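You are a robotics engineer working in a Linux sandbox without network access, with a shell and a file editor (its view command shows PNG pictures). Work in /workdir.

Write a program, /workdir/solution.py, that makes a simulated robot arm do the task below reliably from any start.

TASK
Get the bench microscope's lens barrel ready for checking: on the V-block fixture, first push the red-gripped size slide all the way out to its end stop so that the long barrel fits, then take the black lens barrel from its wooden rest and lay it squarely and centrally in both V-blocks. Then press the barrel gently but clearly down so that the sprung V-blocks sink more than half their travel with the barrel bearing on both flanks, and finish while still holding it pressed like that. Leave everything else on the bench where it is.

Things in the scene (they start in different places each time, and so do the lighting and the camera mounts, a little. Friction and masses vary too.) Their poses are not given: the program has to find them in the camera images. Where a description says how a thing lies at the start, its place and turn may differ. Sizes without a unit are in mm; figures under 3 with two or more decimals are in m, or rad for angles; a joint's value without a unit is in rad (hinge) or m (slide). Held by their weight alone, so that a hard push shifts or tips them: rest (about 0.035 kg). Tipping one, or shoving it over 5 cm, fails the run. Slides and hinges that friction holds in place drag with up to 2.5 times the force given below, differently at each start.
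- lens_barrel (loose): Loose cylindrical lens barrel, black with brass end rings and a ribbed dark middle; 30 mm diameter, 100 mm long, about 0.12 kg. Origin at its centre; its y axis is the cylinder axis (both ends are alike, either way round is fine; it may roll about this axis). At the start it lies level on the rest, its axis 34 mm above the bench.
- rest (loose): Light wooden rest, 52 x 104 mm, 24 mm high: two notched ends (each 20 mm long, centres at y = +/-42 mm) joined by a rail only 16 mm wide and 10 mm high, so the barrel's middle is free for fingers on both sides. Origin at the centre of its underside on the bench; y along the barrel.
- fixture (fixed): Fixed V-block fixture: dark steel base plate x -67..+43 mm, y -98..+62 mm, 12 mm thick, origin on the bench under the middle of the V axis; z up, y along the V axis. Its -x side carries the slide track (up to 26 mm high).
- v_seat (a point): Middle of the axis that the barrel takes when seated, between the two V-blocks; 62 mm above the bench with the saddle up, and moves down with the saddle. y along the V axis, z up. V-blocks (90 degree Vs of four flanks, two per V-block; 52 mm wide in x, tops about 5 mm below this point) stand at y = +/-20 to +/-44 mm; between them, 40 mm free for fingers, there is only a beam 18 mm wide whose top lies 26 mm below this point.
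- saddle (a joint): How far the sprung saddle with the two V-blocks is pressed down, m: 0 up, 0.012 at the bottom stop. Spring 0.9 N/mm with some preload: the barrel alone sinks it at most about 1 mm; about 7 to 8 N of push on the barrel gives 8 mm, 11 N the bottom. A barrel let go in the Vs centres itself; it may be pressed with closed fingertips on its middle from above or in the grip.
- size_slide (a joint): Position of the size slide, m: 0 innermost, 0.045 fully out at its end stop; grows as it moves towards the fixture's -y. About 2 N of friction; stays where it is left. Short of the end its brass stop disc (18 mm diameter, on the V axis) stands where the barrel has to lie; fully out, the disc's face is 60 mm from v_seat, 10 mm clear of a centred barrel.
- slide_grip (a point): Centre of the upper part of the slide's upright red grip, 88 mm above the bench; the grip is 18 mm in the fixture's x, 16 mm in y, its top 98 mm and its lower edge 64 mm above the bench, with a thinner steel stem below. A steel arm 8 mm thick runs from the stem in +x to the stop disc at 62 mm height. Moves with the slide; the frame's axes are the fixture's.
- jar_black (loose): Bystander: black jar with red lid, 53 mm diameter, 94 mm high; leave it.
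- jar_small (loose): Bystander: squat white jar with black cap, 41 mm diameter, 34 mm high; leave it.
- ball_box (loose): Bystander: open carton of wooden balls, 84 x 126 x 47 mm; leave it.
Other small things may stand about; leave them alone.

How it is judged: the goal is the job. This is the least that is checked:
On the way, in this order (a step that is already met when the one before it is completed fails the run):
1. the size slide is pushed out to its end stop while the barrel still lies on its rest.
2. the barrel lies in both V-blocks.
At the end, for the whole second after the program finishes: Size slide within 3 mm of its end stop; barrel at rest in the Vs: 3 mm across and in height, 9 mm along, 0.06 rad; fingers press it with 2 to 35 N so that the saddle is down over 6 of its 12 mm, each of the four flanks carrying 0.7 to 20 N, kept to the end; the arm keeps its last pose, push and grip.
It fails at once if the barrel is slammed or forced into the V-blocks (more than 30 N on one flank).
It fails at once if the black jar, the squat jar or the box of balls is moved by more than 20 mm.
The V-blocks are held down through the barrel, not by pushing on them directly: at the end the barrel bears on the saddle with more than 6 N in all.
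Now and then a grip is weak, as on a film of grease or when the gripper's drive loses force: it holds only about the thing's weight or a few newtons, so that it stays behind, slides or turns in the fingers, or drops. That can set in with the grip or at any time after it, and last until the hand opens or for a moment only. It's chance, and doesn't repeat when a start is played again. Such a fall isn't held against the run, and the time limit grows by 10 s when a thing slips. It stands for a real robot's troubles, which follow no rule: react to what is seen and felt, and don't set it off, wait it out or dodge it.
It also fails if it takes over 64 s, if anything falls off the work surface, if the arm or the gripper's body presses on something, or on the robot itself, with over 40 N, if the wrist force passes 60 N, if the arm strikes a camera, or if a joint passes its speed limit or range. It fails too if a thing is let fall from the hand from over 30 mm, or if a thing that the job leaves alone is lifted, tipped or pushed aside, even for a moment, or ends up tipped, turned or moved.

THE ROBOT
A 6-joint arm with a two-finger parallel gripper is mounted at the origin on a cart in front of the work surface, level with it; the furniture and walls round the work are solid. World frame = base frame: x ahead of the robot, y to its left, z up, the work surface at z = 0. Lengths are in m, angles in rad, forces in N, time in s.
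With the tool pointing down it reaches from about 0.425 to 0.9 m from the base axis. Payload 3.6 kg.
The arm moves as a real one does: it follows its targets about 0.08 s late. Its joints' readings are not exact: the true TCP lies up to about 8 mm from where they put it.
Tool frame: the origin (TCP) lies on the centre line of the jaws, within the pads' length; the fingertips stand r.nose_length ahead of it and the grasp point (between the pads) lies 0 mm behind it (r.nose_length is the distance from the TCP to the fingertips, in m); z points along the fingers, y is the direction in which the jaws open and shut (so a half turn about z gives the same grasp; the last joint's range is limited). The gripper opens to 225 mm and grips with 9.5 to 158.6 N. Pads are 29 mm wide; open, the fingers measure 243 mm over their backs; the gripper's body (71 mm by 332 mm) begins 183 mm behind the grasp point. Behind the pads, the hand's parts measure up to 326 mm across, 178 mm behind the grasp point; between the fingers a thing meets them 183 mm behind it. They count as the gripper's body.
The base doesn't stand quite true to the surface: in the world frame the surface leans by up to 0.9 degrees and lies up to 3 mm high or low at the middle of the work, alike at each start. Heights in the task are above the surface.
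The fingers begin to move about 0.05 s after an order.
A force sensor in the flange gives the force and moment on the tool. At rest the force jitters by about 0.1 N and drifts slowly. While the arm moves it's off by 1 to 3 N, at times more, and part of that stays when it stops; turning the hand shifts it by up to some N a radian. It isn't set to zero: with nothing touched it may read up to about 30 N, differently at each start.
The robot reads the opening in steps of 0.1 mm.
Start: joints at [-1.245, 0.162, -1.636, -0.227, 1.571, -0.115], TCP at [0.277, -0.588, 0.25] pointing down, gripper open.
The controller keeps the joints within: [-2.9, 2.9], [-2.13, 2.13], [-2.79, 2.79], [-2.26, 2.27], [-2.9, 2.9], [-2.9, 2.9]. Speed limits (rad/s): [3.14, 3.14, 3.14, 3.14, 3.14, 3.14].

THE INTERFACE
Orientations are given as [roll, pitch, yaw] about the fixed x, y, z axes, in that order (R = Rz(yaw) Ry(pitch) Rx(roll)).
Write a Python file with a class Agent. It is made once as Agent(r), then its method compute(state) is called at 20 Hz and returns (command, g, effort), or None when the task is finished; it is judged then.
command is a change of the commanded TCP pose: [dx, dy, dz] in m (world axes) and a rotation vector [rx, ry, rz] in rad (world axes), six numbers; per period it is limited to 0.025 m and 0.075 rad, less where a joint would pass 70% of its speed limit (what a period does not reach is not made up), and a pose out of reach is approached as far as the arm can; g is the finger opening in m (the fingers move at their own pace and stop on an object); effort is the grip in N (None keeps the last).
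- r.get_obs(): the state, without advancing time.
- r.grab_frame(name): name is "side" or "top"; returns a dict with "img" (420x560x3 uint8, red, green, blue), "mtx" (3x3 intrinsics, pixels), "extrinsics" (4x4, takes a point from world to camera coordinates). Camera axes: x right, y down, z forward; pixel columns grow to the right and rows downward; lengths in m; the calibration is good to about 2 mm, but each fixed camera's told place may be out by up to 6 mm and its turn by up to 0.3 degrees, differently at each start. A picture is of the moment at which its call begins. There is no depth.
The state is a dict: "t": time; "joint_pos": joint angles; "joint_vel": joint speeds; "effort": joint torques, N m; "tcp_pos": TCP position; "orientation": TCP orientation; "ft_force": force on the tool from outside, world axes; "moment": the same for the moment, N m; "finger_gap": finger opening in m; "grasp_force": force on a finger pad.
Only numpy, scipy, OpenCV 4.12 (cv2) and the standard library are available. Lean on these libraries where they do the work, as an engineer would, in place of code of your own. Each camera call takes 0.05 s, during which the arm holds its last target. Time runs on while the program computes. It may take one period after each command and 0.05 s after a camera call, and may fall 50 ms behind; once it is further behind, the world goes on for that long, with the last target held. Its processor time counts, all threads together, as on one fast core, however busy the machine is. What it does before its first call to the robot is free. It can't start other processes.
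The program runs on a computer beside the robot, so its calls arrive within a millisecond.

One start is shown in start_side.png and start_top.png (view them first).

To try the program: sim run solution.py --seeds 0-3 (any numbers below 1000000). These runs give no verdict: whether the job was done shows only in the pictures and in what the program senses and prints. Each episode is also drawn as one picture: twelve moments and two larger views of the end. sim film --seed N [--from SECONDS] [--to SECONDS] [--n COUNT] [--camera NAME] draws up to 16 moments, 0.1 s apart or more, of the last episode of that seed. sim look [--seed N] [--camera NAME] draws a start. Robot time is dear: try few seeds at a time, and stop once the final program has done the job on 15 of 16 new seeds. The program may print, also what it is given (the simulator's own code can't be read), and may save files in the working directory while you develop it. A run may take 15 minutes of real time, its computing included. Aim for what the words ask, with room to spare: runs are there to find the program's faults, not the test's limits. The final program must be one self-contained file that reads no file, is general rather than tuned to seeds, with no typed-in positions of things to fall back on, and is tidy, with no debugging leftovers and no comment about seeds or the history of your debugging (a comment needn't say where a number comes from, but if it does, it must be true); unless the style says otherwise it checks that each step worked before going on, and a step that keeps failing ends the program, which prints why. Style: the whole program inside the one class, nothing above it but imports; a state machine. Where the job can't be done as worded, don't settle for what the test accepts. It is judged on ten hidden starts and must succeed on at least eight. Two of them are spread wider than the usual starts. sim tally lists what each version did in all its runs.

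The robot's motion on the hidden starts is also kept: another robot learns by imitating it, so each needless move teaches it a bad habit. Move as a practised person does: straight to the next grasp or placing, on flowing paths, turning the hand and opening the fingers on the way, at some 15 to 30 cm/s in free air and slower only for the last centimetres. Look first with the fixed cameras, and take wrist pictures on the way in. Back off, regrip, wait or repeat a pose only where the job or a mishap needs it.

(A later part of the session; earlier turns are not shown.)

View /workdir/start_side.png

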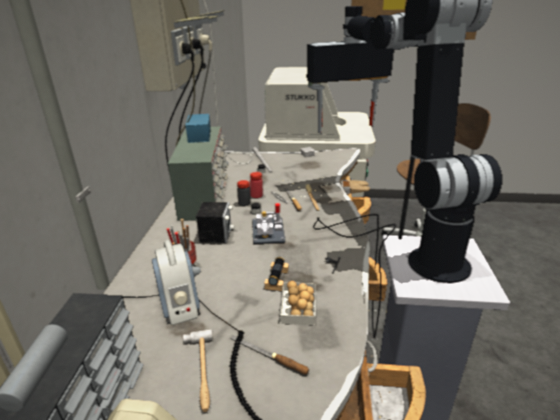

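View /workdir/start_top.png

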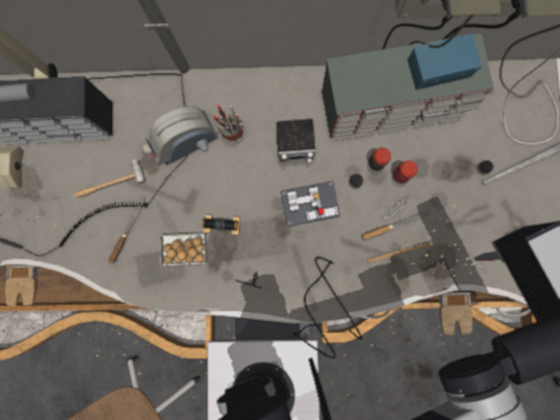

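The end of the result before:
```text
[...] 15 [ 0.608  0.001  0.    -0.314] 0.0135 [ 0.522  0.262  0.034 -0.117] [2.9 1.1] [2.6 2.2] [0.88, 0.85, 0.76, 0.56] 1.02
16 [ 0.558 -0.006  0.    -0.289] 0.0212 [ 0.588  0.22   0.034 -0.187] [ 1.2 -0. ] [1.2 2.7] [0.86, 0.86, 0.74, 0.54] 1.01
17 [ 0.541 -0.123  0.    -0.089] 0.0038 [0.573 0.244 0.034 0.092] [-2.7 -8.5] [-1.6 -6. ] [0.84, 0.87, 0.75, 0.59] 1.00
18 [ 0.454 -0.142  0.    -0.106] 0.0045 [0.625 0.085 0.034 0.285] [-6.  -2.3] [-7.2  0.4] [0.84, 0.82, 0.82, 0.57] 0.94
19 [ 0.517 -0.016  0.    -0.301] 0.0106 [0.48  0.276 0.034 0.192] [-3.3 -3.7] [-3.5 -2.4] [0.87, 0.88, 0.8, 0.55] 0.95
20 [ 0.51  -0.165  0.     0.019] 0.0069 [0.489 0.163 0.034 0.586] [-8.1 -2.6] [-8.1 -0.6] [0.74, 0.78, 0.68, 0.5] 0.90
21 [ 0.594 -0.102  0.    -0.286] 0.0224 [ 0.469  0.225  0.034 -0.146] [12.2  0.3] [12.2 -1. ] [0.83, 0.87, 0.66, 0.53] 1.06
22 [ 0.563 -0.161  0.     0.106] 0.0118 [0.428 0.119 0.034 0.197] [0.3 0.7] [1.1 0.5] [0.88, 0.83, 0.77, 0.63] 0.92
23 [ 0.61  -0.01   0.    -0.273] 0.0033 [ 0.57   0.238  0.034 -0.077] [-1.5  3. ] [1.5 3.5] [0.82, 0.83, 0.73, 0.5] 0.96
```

```bash
cd /workdir; cat > go.sh <<'E'
#!/bin/bash
# usage: go.sh seeds [extra tail]
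cat solution.py devtail.py $2 > dev.py; rm -f runs/r*; sim run dev.py --seeds $1
python3 - "$1" <<'P'
import sys,glob,os
s=[]
for t in sys.argv[1].split(','):
    a=t.split('-');s+=range(int(a[0]),int(a[-1])+1)
f=sorted(glob.glob('runs/r*'))
if len(f)==len(s):
    for i,g in zip(s,f):os.rename(g,f'runs/s{i}.pkl')
else: print('log count differs',len(f))
P
E
chmod +x go.sh; ./go.sh 0-1
cat > show.py <<'E'
import pickle,sys,numpy as np
np.set_printoptions(suppress=True,linewidth=200,precision=2)
d=pickle.load(open(f'runs/s{sys.argv[1]}.pkl','rb'));f=d['fixture'];c,s=np.cos(f[3]),np.sin(f[3]);R=np.array([[c,s,0],[-s,c,0],[0,0,1]])
for l in d['log']:
    if float(sys.argv[2])<=l['t']<=float(sys.argv[3]):
        print('%.2f %-12s'%(l['t'],l['state']),(R@(l['tcp_pos']-l['offset']-f[:3])*1000).round(1),(R@(l['sent'][:3]-l['tcp_pos'])*1000).round(1),'F',R@l['ft_force'],'M',R@l['moment'],'%.1f %.1f'%(1000*l['finger_gap'],l['grasp_force']))
E
```

```text
seed 0: ran (18.16 s, 1.16 s of it while the program computed)
  peaks (forces smoothed over 0.04 s; joint_speed as a share of its limit): {'wrist_N': 14.37, 'joint_speed': 0.34}
  printed:
         fit look [ 573.2 -157.9 -340.7   19.5] 0.87 0.148s
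         fit look [ 497.6  201.8 -150.8   -3.2] 0.83 0.040s
         fit look [6.2 7.9] 0.80 0.216s
         fit look [4.2 7. ] 0.59 0.032s
      1.06 look -> reach_slide hand [ 277.3 -587.6  249. ] off [0. 0. 0.]
         fit reach_slide [ 1.  -0.6] 0.94 0.031s
      3.96 reach_slide -> push_slide hand [ 527.5 -141.1   92.5] off [-4.   6.7 -3.9]
      5.36 push_slide -> reach_barrel hand [ 510.5 -183.6   92.8] off [-3.5  1.6 -6.4]
         fit reach_barrel [-3.1 -2.4] 0.84 0.044s
      8.31 reach_barrel -> grasp hand [497.7 201.9  35.4] off [-9.2  1.9 -9.5]
      8.61 grasp -> carry hand [497.8 201.9  34.6] off [-9.2  1.9 -9.5]
      11.31 carry -> seat hand [ 574.  -158.5   72.2] off [-3.5  1.6 -6.4]
      11.86 seat -> let_go hand [ 573.3 -158.5   61.1] off [-3.5  1.6 -6.4]
         fit let_go [-0.8 -1.3] 0.78 0.023s
      12.91 let_go -> press hand [ 572.8 -158.3   94.9] off [-3.5  1.6 -6.4]
      13.96 press -> done hand [ 575.  -159.2   81.7] off [-3.5  1.6 -6.4]
      TRUTH across, along, yaw, slide [-0.5  0.4 -5.7 47.3] 0.87
seed 1: ran (17.43 s, 1.13 s of it while the program computed)
  peaks (forces smoothed over 0.04 s; joint_speed as a share of its limit): {'wrist_N': 21.83, 'joint_speed': 0.26}
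  printed:
         fit look [ 458.9 -104.6  311.8    8.4] 0.79 0.112s
         fit look [432.  172.7 322.5   3.3] 0.81 0.059s
         fit look [-3.  -6.2] 0.69 0.214s
         fit look [-2.4 -6.8] 0.54 0.032s
      1.04 look -> reach_slide hand [ 277.3 -587.6  249.1] off [0. 0. 0.]
         fit reach_slide [  0.3 -10.5] 0.94 0.028s
      3.74 reach_slide -> push_slide hand [ 411.1 -109.7   93.9] off [ 2.4  3.7 -1.9]
      5.29 push_slide -> reach_barrel hand [ 427.8 -162.    94.8] off [ 3.3 -4.9 -6.3]
         fit reach_barrel [-2.8 -8.8] 0.68 0.039s
      8.04 reach_barrel -> grasp hand [432.8 172.5  35.8] off [ 0.8 -5.  -6.2]
      8.34 grasp -> carry hand [432.3 172.7  34.7] off [ 0.8 -5.  -6.2]
      10.69 carry -> seat hand [ 460.1 -105.    72.6] off [ 3.3 -4.9 -6.3]
      11.14 seat -> let_go hand [ 459.1 -105.1   63.2] off [ 3.3 -4.9 -6.3]
         fit let_go [0.5 0.5] 0.65 0.024s
      12.19 let_go -> press hand [ 458.5 -104.9   94.9] off [ 3.3 -4.9 -6.3]
      13.24 press -> done hand [ 460.6 -105.8   82.6] off [ 3.3 -4.9 -6.3]
      TRUTH across, along, yaw, slide [-0.   4.3 -2.9 46.8] 0.82
seed 0 drawn, picture: /workdir/pics/film_34_0.png
seed 1 drawn, picture: /workdir/pics/film_34_1.png
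2 run
```

```bash
cd /workdir; for i in 0 1; do python3 -c "
import pickle;print(pickle.load(open('runs/s$i.pkl','rb'))['fixture'])"; done; python3 show.py 0 3.3 6.0; echo; python3 show.py 0 7.6 9; echo; python3 show.py 0 10.3 15
```

View /workdir/pics/film_34_0.png

```text
[ 0.45885892 -0.1045794   0.          0.3118002 ]
[ 0.57315348 -0.15793018  0.         -0.34069516]
3.34 reach_slide  [-49.   20.2 140.5] [ -0.    3.  -20.4] F [-1.58 -2.91 -1.4 ] M [ 0.3  -0.1  -0.01] 0.5 0.0
3.39 reach_slide  [-48.   21.2 135.1] [ -1.    1.  -24.2] F [-1.12 -5.09  0.14] M [ 0.17 -0.04  0.01] 0.5 0.0
3.44 reach_slide  [-47.6  21.1 128.1] [ -1.4  -0.8 -25.6] F [-2.29 -6.18  2.04] M [ 0.01  0.1  -0.01] 0.5 0.0
3.49 reach_slide  [-47.2  20.8 119.8] [ -1.8  -3.3 -23.6] F [-2.11 -5.71 -3.27] M [ 0.09  0.06 -0.  ] 0.5 0.0
3.54 reach_slide  [-46.9  20.2 111.1] [ -2.1  -6.3 -19.1] F [-3.28 -3.74 -4.93] M [ 0.21  0.02 -0.  ] 0.5 0.0
3.59 reach_slide  [-46.9  18.4 103.8] [ -2.1  -8.1 -13.5] F [-1.67 -4.04 -6.24] M [ 0.19  0.04 -0.  ] 0.5 0.0
3.64 reach_slide  [-47.   15.7  98.5] [-2.  -7.8 -8.5] F [-1.   -5.32 -6.4 ] M [ 0.11  0.05 -0.  ] 0.5 0.0
3.69 reach_slide  [-47.   12.5  95.4] [-2.  -4.9 -5.4] F [-2.49 -5.66 -5.  ] M [ 0.01  0.03 -0.01] 0.5 0.0
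3.74 push_slide   [-47.1   9.8  93.9] [-1.9 -5.1 -3.9] F [-0.9  -6.74 -2.93] M [-0.19  0.03 -0.  ] 0.5 0.0
3.79 push_slide   [-47.5   8.3  92.8] [-1.5 -6.7 -2.8] F [-0.62 -4.17 -1.4 ] M [ 0.08 -0.04 -0.01] 0.5 0.0
3.84 push_slide   [-48.5   6.7  91.6] [-0.5 -8.1 -1.6] F [-1.57 -4.3  -1.56] M [ 0.06 -0.01 -0.01] 0.5 0.0
3.89 push_slide   [-50.    5.1  89.8] [ 1.  -9.5  0.2] F [-1.93 -5.25 -1.28] M [0.01 0.02 0.  ] 0.5 0.0
3.94 push_slide   [-51.2   3.   88.4] [  2.2 -10.4   1.6] F [-2.98 -4.47 -4.84] M [0.11 0.14 0.01] 0.5 0.0
3.99 push_slide   [-51.3  -0.1  88.2] [  2.3 -10.3   1.8] F [-3.28 -4.36 -3.  ] M [ 0.04  0.05 -0.  ] 0.5 0.0
4.04 push_slide   [-50.9  -3.7  88.6] [ 1.9 -9.6  1.4] F [-1.59 -4.15 -2.36] M [0.01 0.02 0.  ] 0.5 0.0
4.09 push_slide   [-50.4  -7.4  89.1] [ 1.4 -9.   0.9] F [-1.38 -5.07 -2.84] M [0.   0.01 0.01] 0.5 0.0
4.14 push_slide   [-50.1 -10.9  89.4] [ 1.1 -8.5  0.6] F [-1.16 -4.6  -1.46] M [ 0.  0. -0.] 0.5 0.0
4.19 push_slide   [-49.8 -14.2  89.6] [ 0.8 -8.1  0.4] F [-2.36 -5.8  -2.17] M [-0.    0.01 -0.01] 0.5 0.0
4.24 push_slide   [-49.8 -17.3  89.7] [ 0.8 -8.   0.3] F [-1.77 -2.17 -1.88] M [0.95 0.06 0.02] 0.5 1.3
4.29 push_slide   [-49.7 -20.4  89.7] [ 0.7 -8.   0.3] F [-2.1  -2.06 -2.22] M [ 0.93  0.22 -0.  ] 0.5 1.3
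4.34 push_slide   [-49.7 -23.4  89.7] [ 0.7 -7.9  0.3] F [-2.56 -2.53 -3.32] M [ 0.96  0.22 -0.01] 0.5 1.3
4.39 push_slide   [-49.6 -26.5  89.7] [ 0.6 -7.8  0.3] F [-2.72 -2.58 -3.55] M [0.97 0.22 0.  ] 0.5 1.3
4.44 push_slide   [-49.6 -29.6  89.7] [ 0.6 -7.8  0.3] F [-2.6  -3.03 -4.03] M [0.98 0.26 0.01] 0.5 1.3
4.49 push_slide   [-49.5 -32.7  89.9] [ 0.5 -7.5  0.1] F [-2.3  -2.02 -3.79] M [0.98 0.38 0.01] 0.5 1.3
4.54 push_slide   [-49.4 -35.8  90. ] [ 0.4 -6.6  0. ] F [-2.26 -2.66 -3.81] M [ 0.95  0.37 -0.01] 0.5 1.3
4.59 push_slide   [-49.3 -38.8  90.1] [ 0.3 -5.3 -0.1] F [-3.   -3.44 -3.67] M [ 0.89  0.37 -0.01] 0.5 1.3
4.64 push_slide   [-49.2 -41.4  90.2] [ 0.2 -3.8 -0.2] F [-2.13 -3.97 -3.45] M [ 0.83  0.36 -0.  ] 0.5 1.2
4.69 push_slide   [-49.1 -43.4  90.3] [ 0.1 -2.6 -0.3] F [-2.47 -4.03 -4.45] M [ 0.83  0.33 -0.01] 0.5 1.2
4.74 push_slide   [-49.1 -44.8  90.4] [ 0.1 -1.9 -0.4] F [-1.82 -3.35 -4.14] M [ 0.83  0.33 -0.  ] 0.5 1.2
4.79 push_slide   [-49.1 -45.8  90.4] [ 0.1 -1.7 -0.4] F [-2.51 -2.79 -3.74] M [0.85 0.31 0.  ] 0.5 1.2
4.84 push_slide   [-49.1 -46.7  90.4] [ 0.1 -1.7 -0.4] F [-1.9  -2.84 -3.95] M [0.86 0.25 0.01] 0.5 1.2
4.89 push_slide   [-49.  -47.5  90.5] [ 0.  -1.7 -0.5] F [-2.23 -2.88 -3.84] M [0.87 0.31 0.  ] 0.5 1.2
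4.94 push_slide   [-49.  -48.2  90.5] [ 0.  -1.7 -0.5] F [-2.14 -3.05 -3.9 ] M [0.88 0.32 0.  ] 0.5 1.2
4.99 push_slide   [-49.  -49.   90.5] [ 0.  -1.8 -0.5] F [-3.13 -3.48 -3.85] M [ 0.88  0.34 -0.  ] 0.5 1.2
5.04 push_slide   [-49.  -49.8  90.5] [-0.  -1.8 -0.5] F [-2.62 -2.53 -3.72] M [ 0.87  0.31 -0.  ] 0.5 1.2
5.09 push_slide   [-49.  -50.7  90.5] [-0.  -1.7 -0.5] F [-2.67 -2.55 -3.66] M [0.89 0.28 0.01] 0.5 1.2
5.14 push_slide   [-49.  -51.4  90.5] [-0.  -1.7 -0.5] F [-1.84 -2.93 -3.35] M [0.89 0.28 0.  ] 0.5 1.2
5.19 push_slide   [-48.9 -52.2  90.5] [-0.1 -1.7 -0.5] F [-2.25 -2.71 -3.31] M [0.88 0.23 0.  ] 0.5 1.2
5.24 push_slide   [-49.  -53.1  90.5] [-0.  -1.7 -0.5] F [-2.01 -1.86 -4.47] M [0.88 0.19 0.01] 0.5 1.2
5.29 reach_barrel [-47.2 -45.2  94.8] [-0.   0.4 -0.4] F [-3.74  5.97  0.18] M [3.82 0.59 0.04] 0.5 5.5
5.34 reach_barrel [-47.1 -45.3  94.7] [-0.1  3.5 -0.2] F [-8.48 12.58 10.61] M [ 6.03  2.39 -0.01] 0.5 9.0
5.39 reach_barrel [-47.1 -45.3  94.7] [-0.1  8.   0.2] F [-8.72 13.03 10.7 ] M [ 6.07  2.43 -0.02] 0.5 9.0
5.44 reach_barrel [-46.9 -45.1  94.8] [-0.4 13.7  1.1] F [-8.75 -0.63 -7.31] M [ 1.94  1.91 -0.06] 0.5 2.8
5.49 reach_barrel [-45.2 -44.2  96.8] [-2.  20.   1.4] F [-0.89 -8.73 -2.32] M [-0.39 -0.03  0.01] 0.5 0.0
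5.54 reach_barrel [-43.7 -40.9  99.2] [-3.5 23.8  3.3] F [ 0.46 -9.61 -0.52] M [-0.4  -0.09  0.01] 0.5 0.0
5.59 reach_barrel [-43.6 -34.5 101.3] [-3.6 22.2  6.4] F [-1.06 -5.23 -3.84] M [-0.03  0.03 -0.03] 0.5 0.0
5.64 reach_barrel [-44.  -27.  104.2] [-3.2 17.5  8.4] F [-0.78 -3.84 -4.9 ] M [0.27 0.09 0.  ] 0.5 0.0
5.69 reach_barrel [-44.7 -20.6 107.9] [-2.4 12.8  8.4] F [-1.1  -4.53 -1.29] M [ 0.21 -0.1   0.01] 0.5 0.0
5.74 reach_barrel [-46.5 -14.7 110.5] [ 0.4 10.8  9.4] F [-2.81 -2.1  -2.9 ] M [ 0.35  0.17 -0.  ] 0.5 0.0
5.79 reach_barrel [-47.4 -10.9 113.4] [ 3.1 12.8  9.5] F [-3.17 -5.81 -3.85] M [-0.03  0.2  -0.  ] 3.4 0.0
5.84 reach_barrel [-46.8  -7.3 116.9] [ 5.1 16.8  8.6] F [-2.72 -7.88 -1.94] M [-0.25  0.17  0.01] 8.8 0.0
5.89 reach_barrel [-45.2  -2.5 120.3] [ 6.8 21.   7.5] F [-3.16 -7.85 -2.78] M [-0.31  0.14 -0.  ] 15.1 0.0
5.94 reach_barrel [-43.1   4.3 123.1] [ 8.4 24.7  6.6] F [-3.32 -7.83 -2.3 ] M [-0.25  0.13 -0.  ] 21.7 0.0
5.99 reach_barrel [-40.1  12.7 125.7] [ 9.9 28.3  5.8] F [-4.79 -8.36 -1.68] M [-0.25  0.13  0.01] 28.4 0.0

7.64 reach_barrel [ 64.3 270.3  61.3] [ -4.9   1.8 -12.3] F [-2.05 -5.91 -1.62] M [-0.01  0.08  0.  ] 52.0 0.0
7.69 reach_barrel [ 64.5 270.3  58.2] [ -5.    1.8 -12.2] F [-1.59 -5.99 -1.27] M [-0.01  0.03 -0.  ] 52.0 0.0
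7.74 reach_barrel [ 64.1 270.3  54.8] [ -4.6   1.8 -11.8] F [-1.83 -6.33  0.51] M [-0.03  0.05  0.01] 52.0 0.0
7.79 reach_barrel [ 63.3 270.6  51.2] [ -3.9   1.5 -11.1] F [-2.5  -6.06 -0.81] M [-0.01  0.08  0.  ] 52.0 0.0
7.84 reach_barrel [ 62.5 270.9  47.5] [ -3.1   1.2 -10.4] F [-2.05 -4.   -1.44] M [ 0.    0.08 -0.  ] 52.0 0.0
7.89 reach_barrel [ 61.8 271.1  43.8] [-2.4  1.  -8.9] F [-1.61 -5.5  -2.33] M [-0.01  0.09  0.  ] 52.0 0.0
7.94 reach_barrel [ 61.2 271.4  40.4] [-1.7  0.7 -6.3] F [-1.02 -6.2  -1.24] M [-0.02  0.07  0.01] 52.0 0.0
7.99 reach_barrel [ 60.6 271.6  37.5] [-1.1  0.5 -3.5] F [-1.48 -5.24 -1.69] M [-0.01  0.08  0.01] 52.0 0.0
8.04 grasp        [ 60.2 271.7  35.8] [-0.7  0.4 -1.8] F [-2.36 -5.41 -2.98] M [-0.01  0.09 -0.  ] 52.0 0.0
8.09 grasp        [ 60.  271.8  35. ] [-0.5  0.3 -1. ] F [-1.91 -5.15 -1.9 ] M [-0.01  0.09 -0.  ] 52.0 0.0
8.14 grasp        [ 59.9 271.9  34.8] [-0.4  0.2 -0.8] F [-1.92 -4.97 -0.81] M [ 0.01  0.18 -0.  ] 49.0 0.0
8.19 grasp        [ 59.9 271.9  34.7] [-0.4  0.2 -0.7] F [-1.99 -4.64 -0.81] M [ 0.01  0.17 -0.  ] 43.6 0.0
8.24 grasp        [ 59.9 271.9  34.8] [-0.4  0.2 -0.8] F [-2.16 -4.92 -0.73] M [-0.01  0.17 -0.01] 37.4 0.0
8.29 grasp        [ 59.8 272.   34.7] [-0.3  0.1 -0.7] F [-2.4  -4.68 -0.99] M [ 0.03  0.21 -0.01] 30.7 0.0
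8.34 carry        [ 59.7 272.   34.7] [-0.3  0.1  0.8] F [-1.33 -5.83 -0.73] M [-0.07  0.09 -0.01] 29.5 35.0
8.39 carry        [ 59.7 272.   34.7] [-0.2  0.1  3.8] F [-1.65 -5.79 -0.75] M [-0.08  0.09 -0.02] 29.5 35.0
8.44 carry        [ 59.7 272.   34.8] [-0.2  0.1  8.2] F [ 0.27 -5.72 -3.02] M [-0.12 -0.3   0.  ] 29.5 35.0
8.49 carry        [ 57.5 272.2  35.1] [ 2.  -0.1 13.9] F [-0.58 -5.53 -5.15] M [-0.04 -0.02  0.01] 29.5 35.0
8.54 carry        [ 54.8 272.6  36.9] [ 4.7 -0.4 19.6] F [-3.24 -4.6  -8.01] M [ 0.03  0.28 -0.  ] 29.5 35.0
8.59 carry        [ 51.5 273.3  41.5] [ 7.1 -0.9 24. ] F [-2.36 -4.4  -6.88] M [0.   0.15 0.01] 29.5 35.0
8.64 carry        [ 51.7 273.3  48. ] [ 7.8 -1.2 26.6] F [-3.72 -5.19 -5.82] M [ 0.02  0.19 -0.01] 29.5 35.0
8.69 carry        [ 52.6 273.2  55.9] [ 6.9 -1.1 26. ] F [-2.5  -5.37 -6.04] M [ 0.01  0.08 -0.01] 29.5 35.0
8.74 carry        [ 53.9 273.1  64.6] [ 5.6 -1.  23.3] F [-0.93 -6.35 -3.8 ] M [-0.02 -0.06  0.01] 29.5 35.0
8.79 carry        [ 54.8 273.   72.8] [ 4.5 -1.3 19.5] F [-0.66 -5.78 -2.22] M [-0.02 -0.04 -0.  ] 29.5 35.0
8.84 carry        [ 55.3 272.9  79.6] [ 3.5 -3.8 16.8] F [-1.1  -6.81 -0.99] M [-0.02 -0.01  0.  ] 29.5 35.0
8.89 carry        [ 55.3 272.9  84.9] [ 2.4 -8.8 15.4] F [-1.9  -5.82 -3.14] M [ 0.   -0.04 -0.  ] 29.5 35.0
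8.94 carry        [ 54.8 271.9  89.4] [  1.4 -14.8  14.3] F [-1.96 -1.9  -4.25] M [ 0.43 -0.04  0.02] 29.5 35.0
8.99 carry        [ 53.9 268.6  93.2] [  0.4 -20.2  13.2] F [-1.25 -2.56 -3.58] M [ 0.39 -0.04  0.  ] 29.5 35.0

10.34 carry        [ 3.5 -2.1 97.5] [ -3.5   2.1 -14. ] F [-0.34 -7.5  -2.47] M [-0.09 -0.05 -0.01] 29.5 35.0
10.39 carry        [ 3.3 -1.9 92.5] [ -3.3   1.9 -12. ] F [-1.67 -5.77 -4.68] M [ 0.02  0.06 -0.  ] 29.5 35.0
10.44 carry        [ 3.1 -1.8 88.6] [ -3.1   1.8 -11.1] F [-1.61 -5.44 -2.62] M [0.04 0.07 0.01] 29.5 35.0
10.49 carry        [ 3.  -1.8 85.2] [ -3.    1.8 -10.7] F [-0.87 -5.87 -3.01] M [0.   0.02 0.01] 29.5 35.0
10.54 carry        [ 2.6 -1.6 81.8] [ -2.6   1.6 -10.3] F [-2.27 -5.86 -4.16] M [ 0.04  0.03 -0.01] 29.5 35.0
10.59 carry        [ 2.2 -1.4 78.4] [-2.2  1.4 -8.1] F [-0.97 -5.85 -3.55] M [0.02 0.06 0.  ] 29.5 35.0
10.64 carry        [ 1.6 -1.1 75. ] [-1.6  1.1 -5. ] F [-2.   -6.15 -4.77] M [ 0.02  0.05 -0.01] 29.5 35.0
10.69 seat         [ 1.  -0.8 72.6] [-1.   0.8 -3.6] F [-2.19 -6.   -5.04] M [ 0.03  0.06 -0.  ] 29.5 35.0
10.74 seat         [ 0.7 -0.7 71.3] [-0.7  0.7 -3.3] F [-1.39 -5.65 -3.51] M [0.02 0.07 0.01] 29.5 35.0
10.79 seat         [ 0.6 -0.7 70.4] [-0.6  0.7 -3.4] F [-1.51 -5.33 -2.59] M [0.02 0.05 0.01] 29.5 35.0
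10.84 seat         [ 0.6 -0.7 69.5] [-0.6  0.7 -3.5] F [-1.52 -5.08 -2.69] M [0.01 0.04 0.01] 29.5 35.0
10.89 seat         [ 0.4 -0.7 68.4] [-0.4  0.7 -3.4] F [-1.22 -5.22 -3.19] M [0.02 0.04 0.01] 29.5 35.0
10.94 seat         [ 0.3 -0.6 67.3] [-0.3  0.6 -3.3] F [-1.41 -5.01 -2.77] M [ 0.03  0.03 -0.  ] 29.5 35.0
10.99 seat         [ 0.2 -0.6 66.3] [-0.2  0.6 -3.3] F [-1.21 -5.74 -3.13] M [0.02 0.04 0.  ] 29.5 35.0
11.04 seat         [ 0.1 -0.5 65.1] [-0.1  0.5 -3.1] F [-3.72 -5.49 -1.01] M [0.09 0.6  0.07] 29.5 35.0
11.09 seat         [ 0.1 -0.6 64.2] [-0.1  0.6 -3.2] F [-4.52 -5.6   0.01] M [0.13 0.84 0.1 ] 29.5 35.0
11.14 let_go       [ 0.  -0.6 63.2] [-0.   0.6 -2.2] F [-4.53 -5.52  0.12] M [0.14 1.06 0.11] 29.5 35.0
11.19 let_go       [-0.1 -0.5 62.1] [ 0.1  0.5 -1.1] F [-5.   -5.5   0.93] M [-0.04  1.1   0.05] 29.8 10.0
11.24 let_go       [-0.1 -0.4 61.7] [ 0.1  0.4 -0.7] F [-2.09 -5.51 -3.24] M [0.   0.01 0.01] 32.8 0.0
11.29 let_go       [-0.  -0.5 61.6] [0.  0.5 0.9] F [-1.72 -6.24 -2.  ] M [ 0.01  0.02 -0.  ] 37.9 0.0
11.34 let_go       [-0.  -0.6 61.6] [0.  0.6 3.9] F [-2.12 -5.91 -2.26] M [-0.    0.03 -0.  ] 40.6 0.0
11.39 let_go       [-0.1 -0.5 61.6] [0.1 0.5 8.4] F [ 0.72 -7.59 -3.08] M [-0.17 -0.26  0.02] 41.5 0.0
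11.44 let_go       [-1.6  0.9 61.7] [ 1.6 -0.9 14.3] F [-2.65 -6.16 -5.32] M [ 0.09  0.06 -0.  ] 41.8 0.0
11.49 let_go       [-3.4  2.3 63.6] [ 3.4 -2.3 19.3] F [-2.33 -5.28 -6.39] M [0.1  0.14 0.01] 41.9 0.0
11.54 let_go       [-3.8  2.7 68.2] [ 3.8 -2.7 19.8] F [-3.35 -5.06 -4.16] M [0.04 0.05 0.  ] 41.9 0.0
11.59 let_go       [-3.6  2.5 74.4] [ 3.6 -2.5 17.3] F [-3.18 -4.8  -1.83] M [ 0.01  0.02 -0.01] 42.0 0.0
11.64 let_go       [-3.3  2.2 80.2] [ 3.3 -2.2 13.6] F [-2.05 -6.42 -0.41] M [-0.02 -0.01  0.  ] 42.0 0.0
11.69 let_go       [-3.   2.  84.8] [ 3.  -2.   9.8] F [-2.27 -5.46 -1.32] M [-0. -0.  0.] 42.0 0.0
11.74 let_go       [-2.8  1.9 87.9] [ 2.8 -1.9  7.1] F [-1.29 -5.85 -0.89] M [0.03 0.03 0.  ] 42.0 0.0
11.79 let_go       [-2.6  1.6 90. ] [ 2.6 -1.6  5. ] F [-1.72 -5.33 -1.58] M [ 0.01  0.02 -0.01] 42.0 0.0
11.89 let_go       [-1.8  1.  92.4] [ 1.8 -1.   2.6] F [-1.37 -5.4  -1.63] M [0.01 0.   0.01] 42.0 0.0
11.94 let_go       [-1.4  0.7 93.1] [ 1.4 -0.7  1.9] F [-1.56 -5.67 -1.66] M [ 0.05  0.02 -0.  ] 39.1 0.0
11.99 let_go       [-1.2  0.4 93.6] [ 1.2 -0.4  1.4] F [-1.32 -6.02 -1.8 ] M [ 0.05  0.03 -0.01] 33.7 0.0
12.04 let_go       [-0.9  0.3 94. ] [ 0.9 -0.3  1. ] F [-1.12 -5.67 -1.84] M [ 0.04  0.03 -0.01] 27.3 0.0
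12.09 let_go       [-0.7  0.1 94.4] [ 0.7 -0.1  0.6] F [-1.32 -5.5  -1.86] M [ 0.05  0.03 -0.  ] 20.8 0.0
12.14 let_go       [-0.6 -0.1 94.7] [0.6 0.1 0.3] F [-1.77 -4.96 -2.03] M [ 0.06  0.04 -0.01] 14.1 0.0
12.19 press        [-0.4 -0.2 94.9] [ 0.4  0.2 -1.2] F [-1.68 -4.87 -1.73] M [ 0.05  0.03 -0.  ] 7.3 0.0
12.24 press        [-0.4 -0.2 95. ] [ 0.4  0.2 -2.5] F [-2.12 -5.43 -2.12] M [ 0.02  0.08 -0.01] 2.6 0.0
12.29 press        [-0.4 -0.2 95. ] [ 0.4  0.2 -3.7] F [-1.7  -5.13 -2.4 ] M [ 0.05  0.04 -0.  ] 0.9 0.0
12.34 press        [-0.1 -0.4 95.2] [ 0.1  0.4 -5.2] F [-3.08 -4.86 -3.5 ] M [ 0.18  0.26 -0.01] 0.5 0.0
12.39 press        [ 1.3 -1.7 95.9] [-1.3  1.7 -7.2] F [-1.61 -6.17 -1.42] M [ 0.01  0.05 -0.01] 0.5 0.0
12.44 press        [ 2.7 -2.8 96. ] [-2.7  2.8 -8.5] F [-1.07 -6.39  0.79] M [-0.07 -0.09 -0.02] 0.5 0.0
12.49 press        [ 2.9 -3.  94.8] [-2.9  3.  -8.5] F [-1.88 -5.3   0.02] M [-0.03 -0.    0.  ] 0.5 0.0
12.54 press        [ 2.4 -2.6 92.7] [-2.4  2.6 -7.7] F [-2.18 -5.23 -1.23] M [ 0.02  0.04 -0.01] 0.5 0.0
12.59 press        [ 1.9 -2.2 90.7] [-1.9  2.2 -6.8] F [-0.46 -4.8   0.56] M [-0.17 -0.13 -0.  ] 0.5 1.2
12.64 press        [ 1.7 -2.  88.9] [-1.7  2.  -6.2] F [-1.13 -5.94  2.43] M [-0.3  -0.2  -0.01] 0.5 1.8
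12.69 press        [ 1.6 -1.8 87.3] [-1.6  1.8 -5.4] F [-1.34 -6.14  4.1 ] M [-0.4  -0.24  0.  ] 0.5 2.5
12.74 press        [ 1.4 -1.7 85.9] [-1.4  1.7 -4.5] F [-1.7  -7.21  5.03] M [-0.47 -0.24 -0.  ] 0.5 3.1
12.79 press        [ 1.3 -1.6 84.7] [-1.3  1.6 -3.7] F [-1.55 -6.89  5.03] M [-0.53 -0.25 -0.01] 0.5 3.6
12.84 press        [ 1.3 -1.6 84. ] [-1.3  1.6 -3.3] F [-0.83 -6.66  5.76] M [-0.41 -0.08 -0.  ] 0.5 3.9
12.89 press        [ 1.3 -1.7 83.5] [-1.3  1.7 -3.1] F [-1.12 -6.75  6.08] M [-0.35  0.01  0.  ] 0.5 4.1
12.94 press        [ 1.3 -1.6 83.1] [-1.3  1.6 -2.9] F [-1.33 -6.35  6.75] M [-0.29  0.08  0.  ] 0.5 4.3
12.99 press        [ 1.3 -1.7 82.8] [-1.3  1.7 -2.6] F [-1.53 -6.73  7.11] M [-0.26  0.15 -0.01] 0.5 4.4
13.04 press        [ 1.3 -1.6 82.6] [-1.3  1.6 -2.4] F [-2.03 -6.42  7.39] M [-0.24  0.17  0.  ] 0.5 4.5
13.09 press        [ 1.3 -1.7 82.6] [-1.3  1.7 -2.3] F [-1.73 -6.14  7.09] M [-0.23  0.21  0.  ] 0.5 4.5
13.14 press        [ 1.3 -1.7 82.6] [-1.3  1.7 -2.3] F [-2.11 -6.35  7.69] M [-0.21  0.22 -0.  ] 0.5 4.5
13.19 press        [ 1.3 -1.7 82.6] [-1.3  1.7 -2.3] F [-2.18 -6.33  7.09] M [-0.21  0.22 -0.  ] 0.5 4.5
13.24 done         [ 1.3 -1.7 82.6] [-1.3  1.7 -2.3] F [-2.28 -6.61  7.58] M [-0.2   0.23 -0.02] 0.5 4.5
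13.29 done         [ 1.3 -1.7 82.6] [-1.3  1.7 -2.3] F [-2.32 -6.2   7.51] M [-0.2   0.24 -0.01] 0.5 4.5
13.34 done         [ 1.3 -1.7 82.6] [-1.3  1.7 -2.3] F [-2.05 -5.92  7.64] M [-0.2   0.23  0.01] 0.5 4.5
13.39 done         [ 1.3 -1.7 82.6] [-1.3  1.7 -2.3] F [-2.1  -6.24  7.34] M [-0.2   0.23  0.  ] 0.5 4.5
13.44 done         [ 1.3 -1.7 82.6] [-1.3  1.7 -2.3] F [-2.32 -6.42  7.32] M [-0.2   0.24 -0.01] 0.5 4.5
13.49 done         [ 1.3 -1.7 82.6] [-1.3  1.7 -2.3] F [-2.   -6.27  7.32] M [-0.19  0.24 -0.  ] 0.5 4.5
13.54 done         [ 1.3 -1.7 82.6] [-1.3  1.7 -2.3] F [-2.07 -6.27  7.45] M [-0.2   0.24  0.01] 0.5 4.5
13.59 done         [ 1.3 -1.7 82.6] [-1.3  1.7 -2.3] F [-1.9  -6.56  7.79] M [-0.2   0.22  0.01] 0.5 4.5
13.64 done         [ 1.3 -1.6 82.5] [-1.3  1.6 -2.3] F [-2.16 -6.28  7.35] M [-0.19  0.23  0.  ] 0.5 4.5
13.69 done         [ 1.3 -1.6 82.5] [-1.3  1.6 -2.2] F [-2.05 -6.25  7.5 ] M [-0.21  0.23  0.01] 0.5 4.5
13.74 done         [ 1.3 -1.6 82.5] [-1.3  1.6 -2.3] F [-1.96 -6.58  7.58] M [-0.2   0.23 -0.  ] 0.5 4.5
13.79 done         [ 1.3 -1.7 82.6] [-1.3  1.7 -2.3] F [-1.87 -6.12  7.18] M [-0.2   0.23  0.01] 0.5 4.5
13.84 done         [ 1.3 -1.7 82.6] [-1.3  1.7 -2.3] F [-2.24 -6.39  7.09] M [-0.2   0.23  0.  ] 0.5 4.5
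13.89 done         [ 1.3 -1.7 82.6] [-1.3  1.7 -2.3] F [-1.95 -6.35  7.14] M [-0.2   0.22 -0.01] 0.5 4.5
13.94 done         [ 1.3 -1.6 82.5] [-1.3  1.6 -2.3] F [-2.06 -6.42  7.27] M [-0.2   0.23 -0.  ] 0.5 4.5
13.99 done         [ 1.3 -1.7 82.6] [-1.3  1.7 -2.3] F [-1.76 -6.46  7.44] M [-0.19  0.22  0.  ] 0.5 4.5
14.04 done         [ 1.3 -1.7 82.6] [-1.3  1.7 -2.3] F [-2.05 -6.34  7.64] M [-0.2   0.23  0.01] 0.5 4.5
14.09 done         [ 1.3 -1.7 82.6] [-1.3  1.7 -2.3] F [-2.4  -6.35  7.7 ] M [-0.21  0.23 -0.  ] 0.5 4.5
14.14 done         [ 1.2 -1.7 82.5] [-1.2  1.7 -2.2] F [-2.5  -6.25  7.45] M [-0.2   0.23 -0.01] 0.5 4.5
14.19 done         [ 1.3 -1.7 82.5] [-1.3  1.7 -2.3] F [-2.27 -6.25  7.69] M [-0.2   0.23  0.  ] 0.5 4.5
14.24 done         [ 1.3 -1.7 82.6] [-1.3  1.7 -0.8] F [-2.1  -5.97  7.4 ] M [-0.2   0.23  0.01] 0.5 4.5
14.29 done         [ 1.3 -1.7 82.5] [-1.2  1.9  2.2] F [-1.73 -5.93  7.64] M [-0.21  0.23 -0.01] 0.5 4.5
14.34 done         [ 1.3 -1.6 82.6] [-1.1  2.4  6.7] F [-0.4  -7.29  7.22] M [-0.5  -0.15  0.01] 0.5 4.5
14.39 done         [-0.  -0.6 82.6] [ 0.7  2.7 12.4] F [-1.59 -7.45  4.45] M [-0.59 -0.12 -0.  ] 0.5 4.1
14.44 done         [-1.8  1.  84.1] [ 3.4  3.9 17.9] F [-0.79 -5.4  -0.6 ] M [-0.36 -0.54 -0.01] 0.5 3.1
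14.49 done         [-2.6  2.1 88.1] [ 5.6  7.3 21.5] F [-1.49 -7.03 -1.74] M [-0.57 -0.13 -0.01] 0.5 1.3
14.54 done         [-2.6  4.3 93.6] [ 7.7 11.6 24. ] F [-2.14 -6.5  -3.91] M [-0.23  0.12  0.02] 0.5 0.0
14.59 done         [ -1.7   7.9 100.3] [ 9.6 16.6 25.1] F [-2.67 -6.97 -4.3 ] M [-0.27  0.15  0.  ] 0.5 0.0
14.64 done         [  0.1  13.3 107.9] [11.2 21.9 25. ] F [-2.43 -7.76 -1.28] M [-0.32  0.13 -0.  ] 0.5 0.0
14.69 done         [  2.8  20.5 115.8] [12.3 26.4 23.7] F [-2.38 -8.96 -2.03] M [-0.33  0.11  0.  ] 0.5 0.0
14.74 done         [  6.1  29.8 123.4] [13.  29.3 21.7] F [-2.7  -8.12 -0.86] M [-0.23  0.08  0.01] 0.5 0.0
14.79 done         [  9.8  40.6 130.4] [13.3 31.  19.6] F [-0.87 -8.17 -0.85] M [-0.13  0.05  0.  ] 0.5 0.0
14.84 done         [ 13.8  52.2 136.6] [13.4 32.1 17.6] F [-1.58 -5.56  0.02] M [-0.06  0.03 -0.  ] 0.5 0.0
14.89 done         [ 17.9  64.5 141.9] [13.4 32.7 16.1] F [-1.4  -7.36 -0.51] M [-0.05  0.03  0.  ] 0.5 0.0
14.94 done         [ 22.   76.9 146.5] [13.5 33.2 14.9] F [-3.16 -6.78 -2.46] M [-0.02  0.03  0.01] 0.5 0.0
14.99 done         [ 26.1  89.6 150.4] [13.6 33.5 13.9] F [-2.09 -6.01 -0.2 ] M [-0.02  0.03 -0.  ] 0.5 0.0
```

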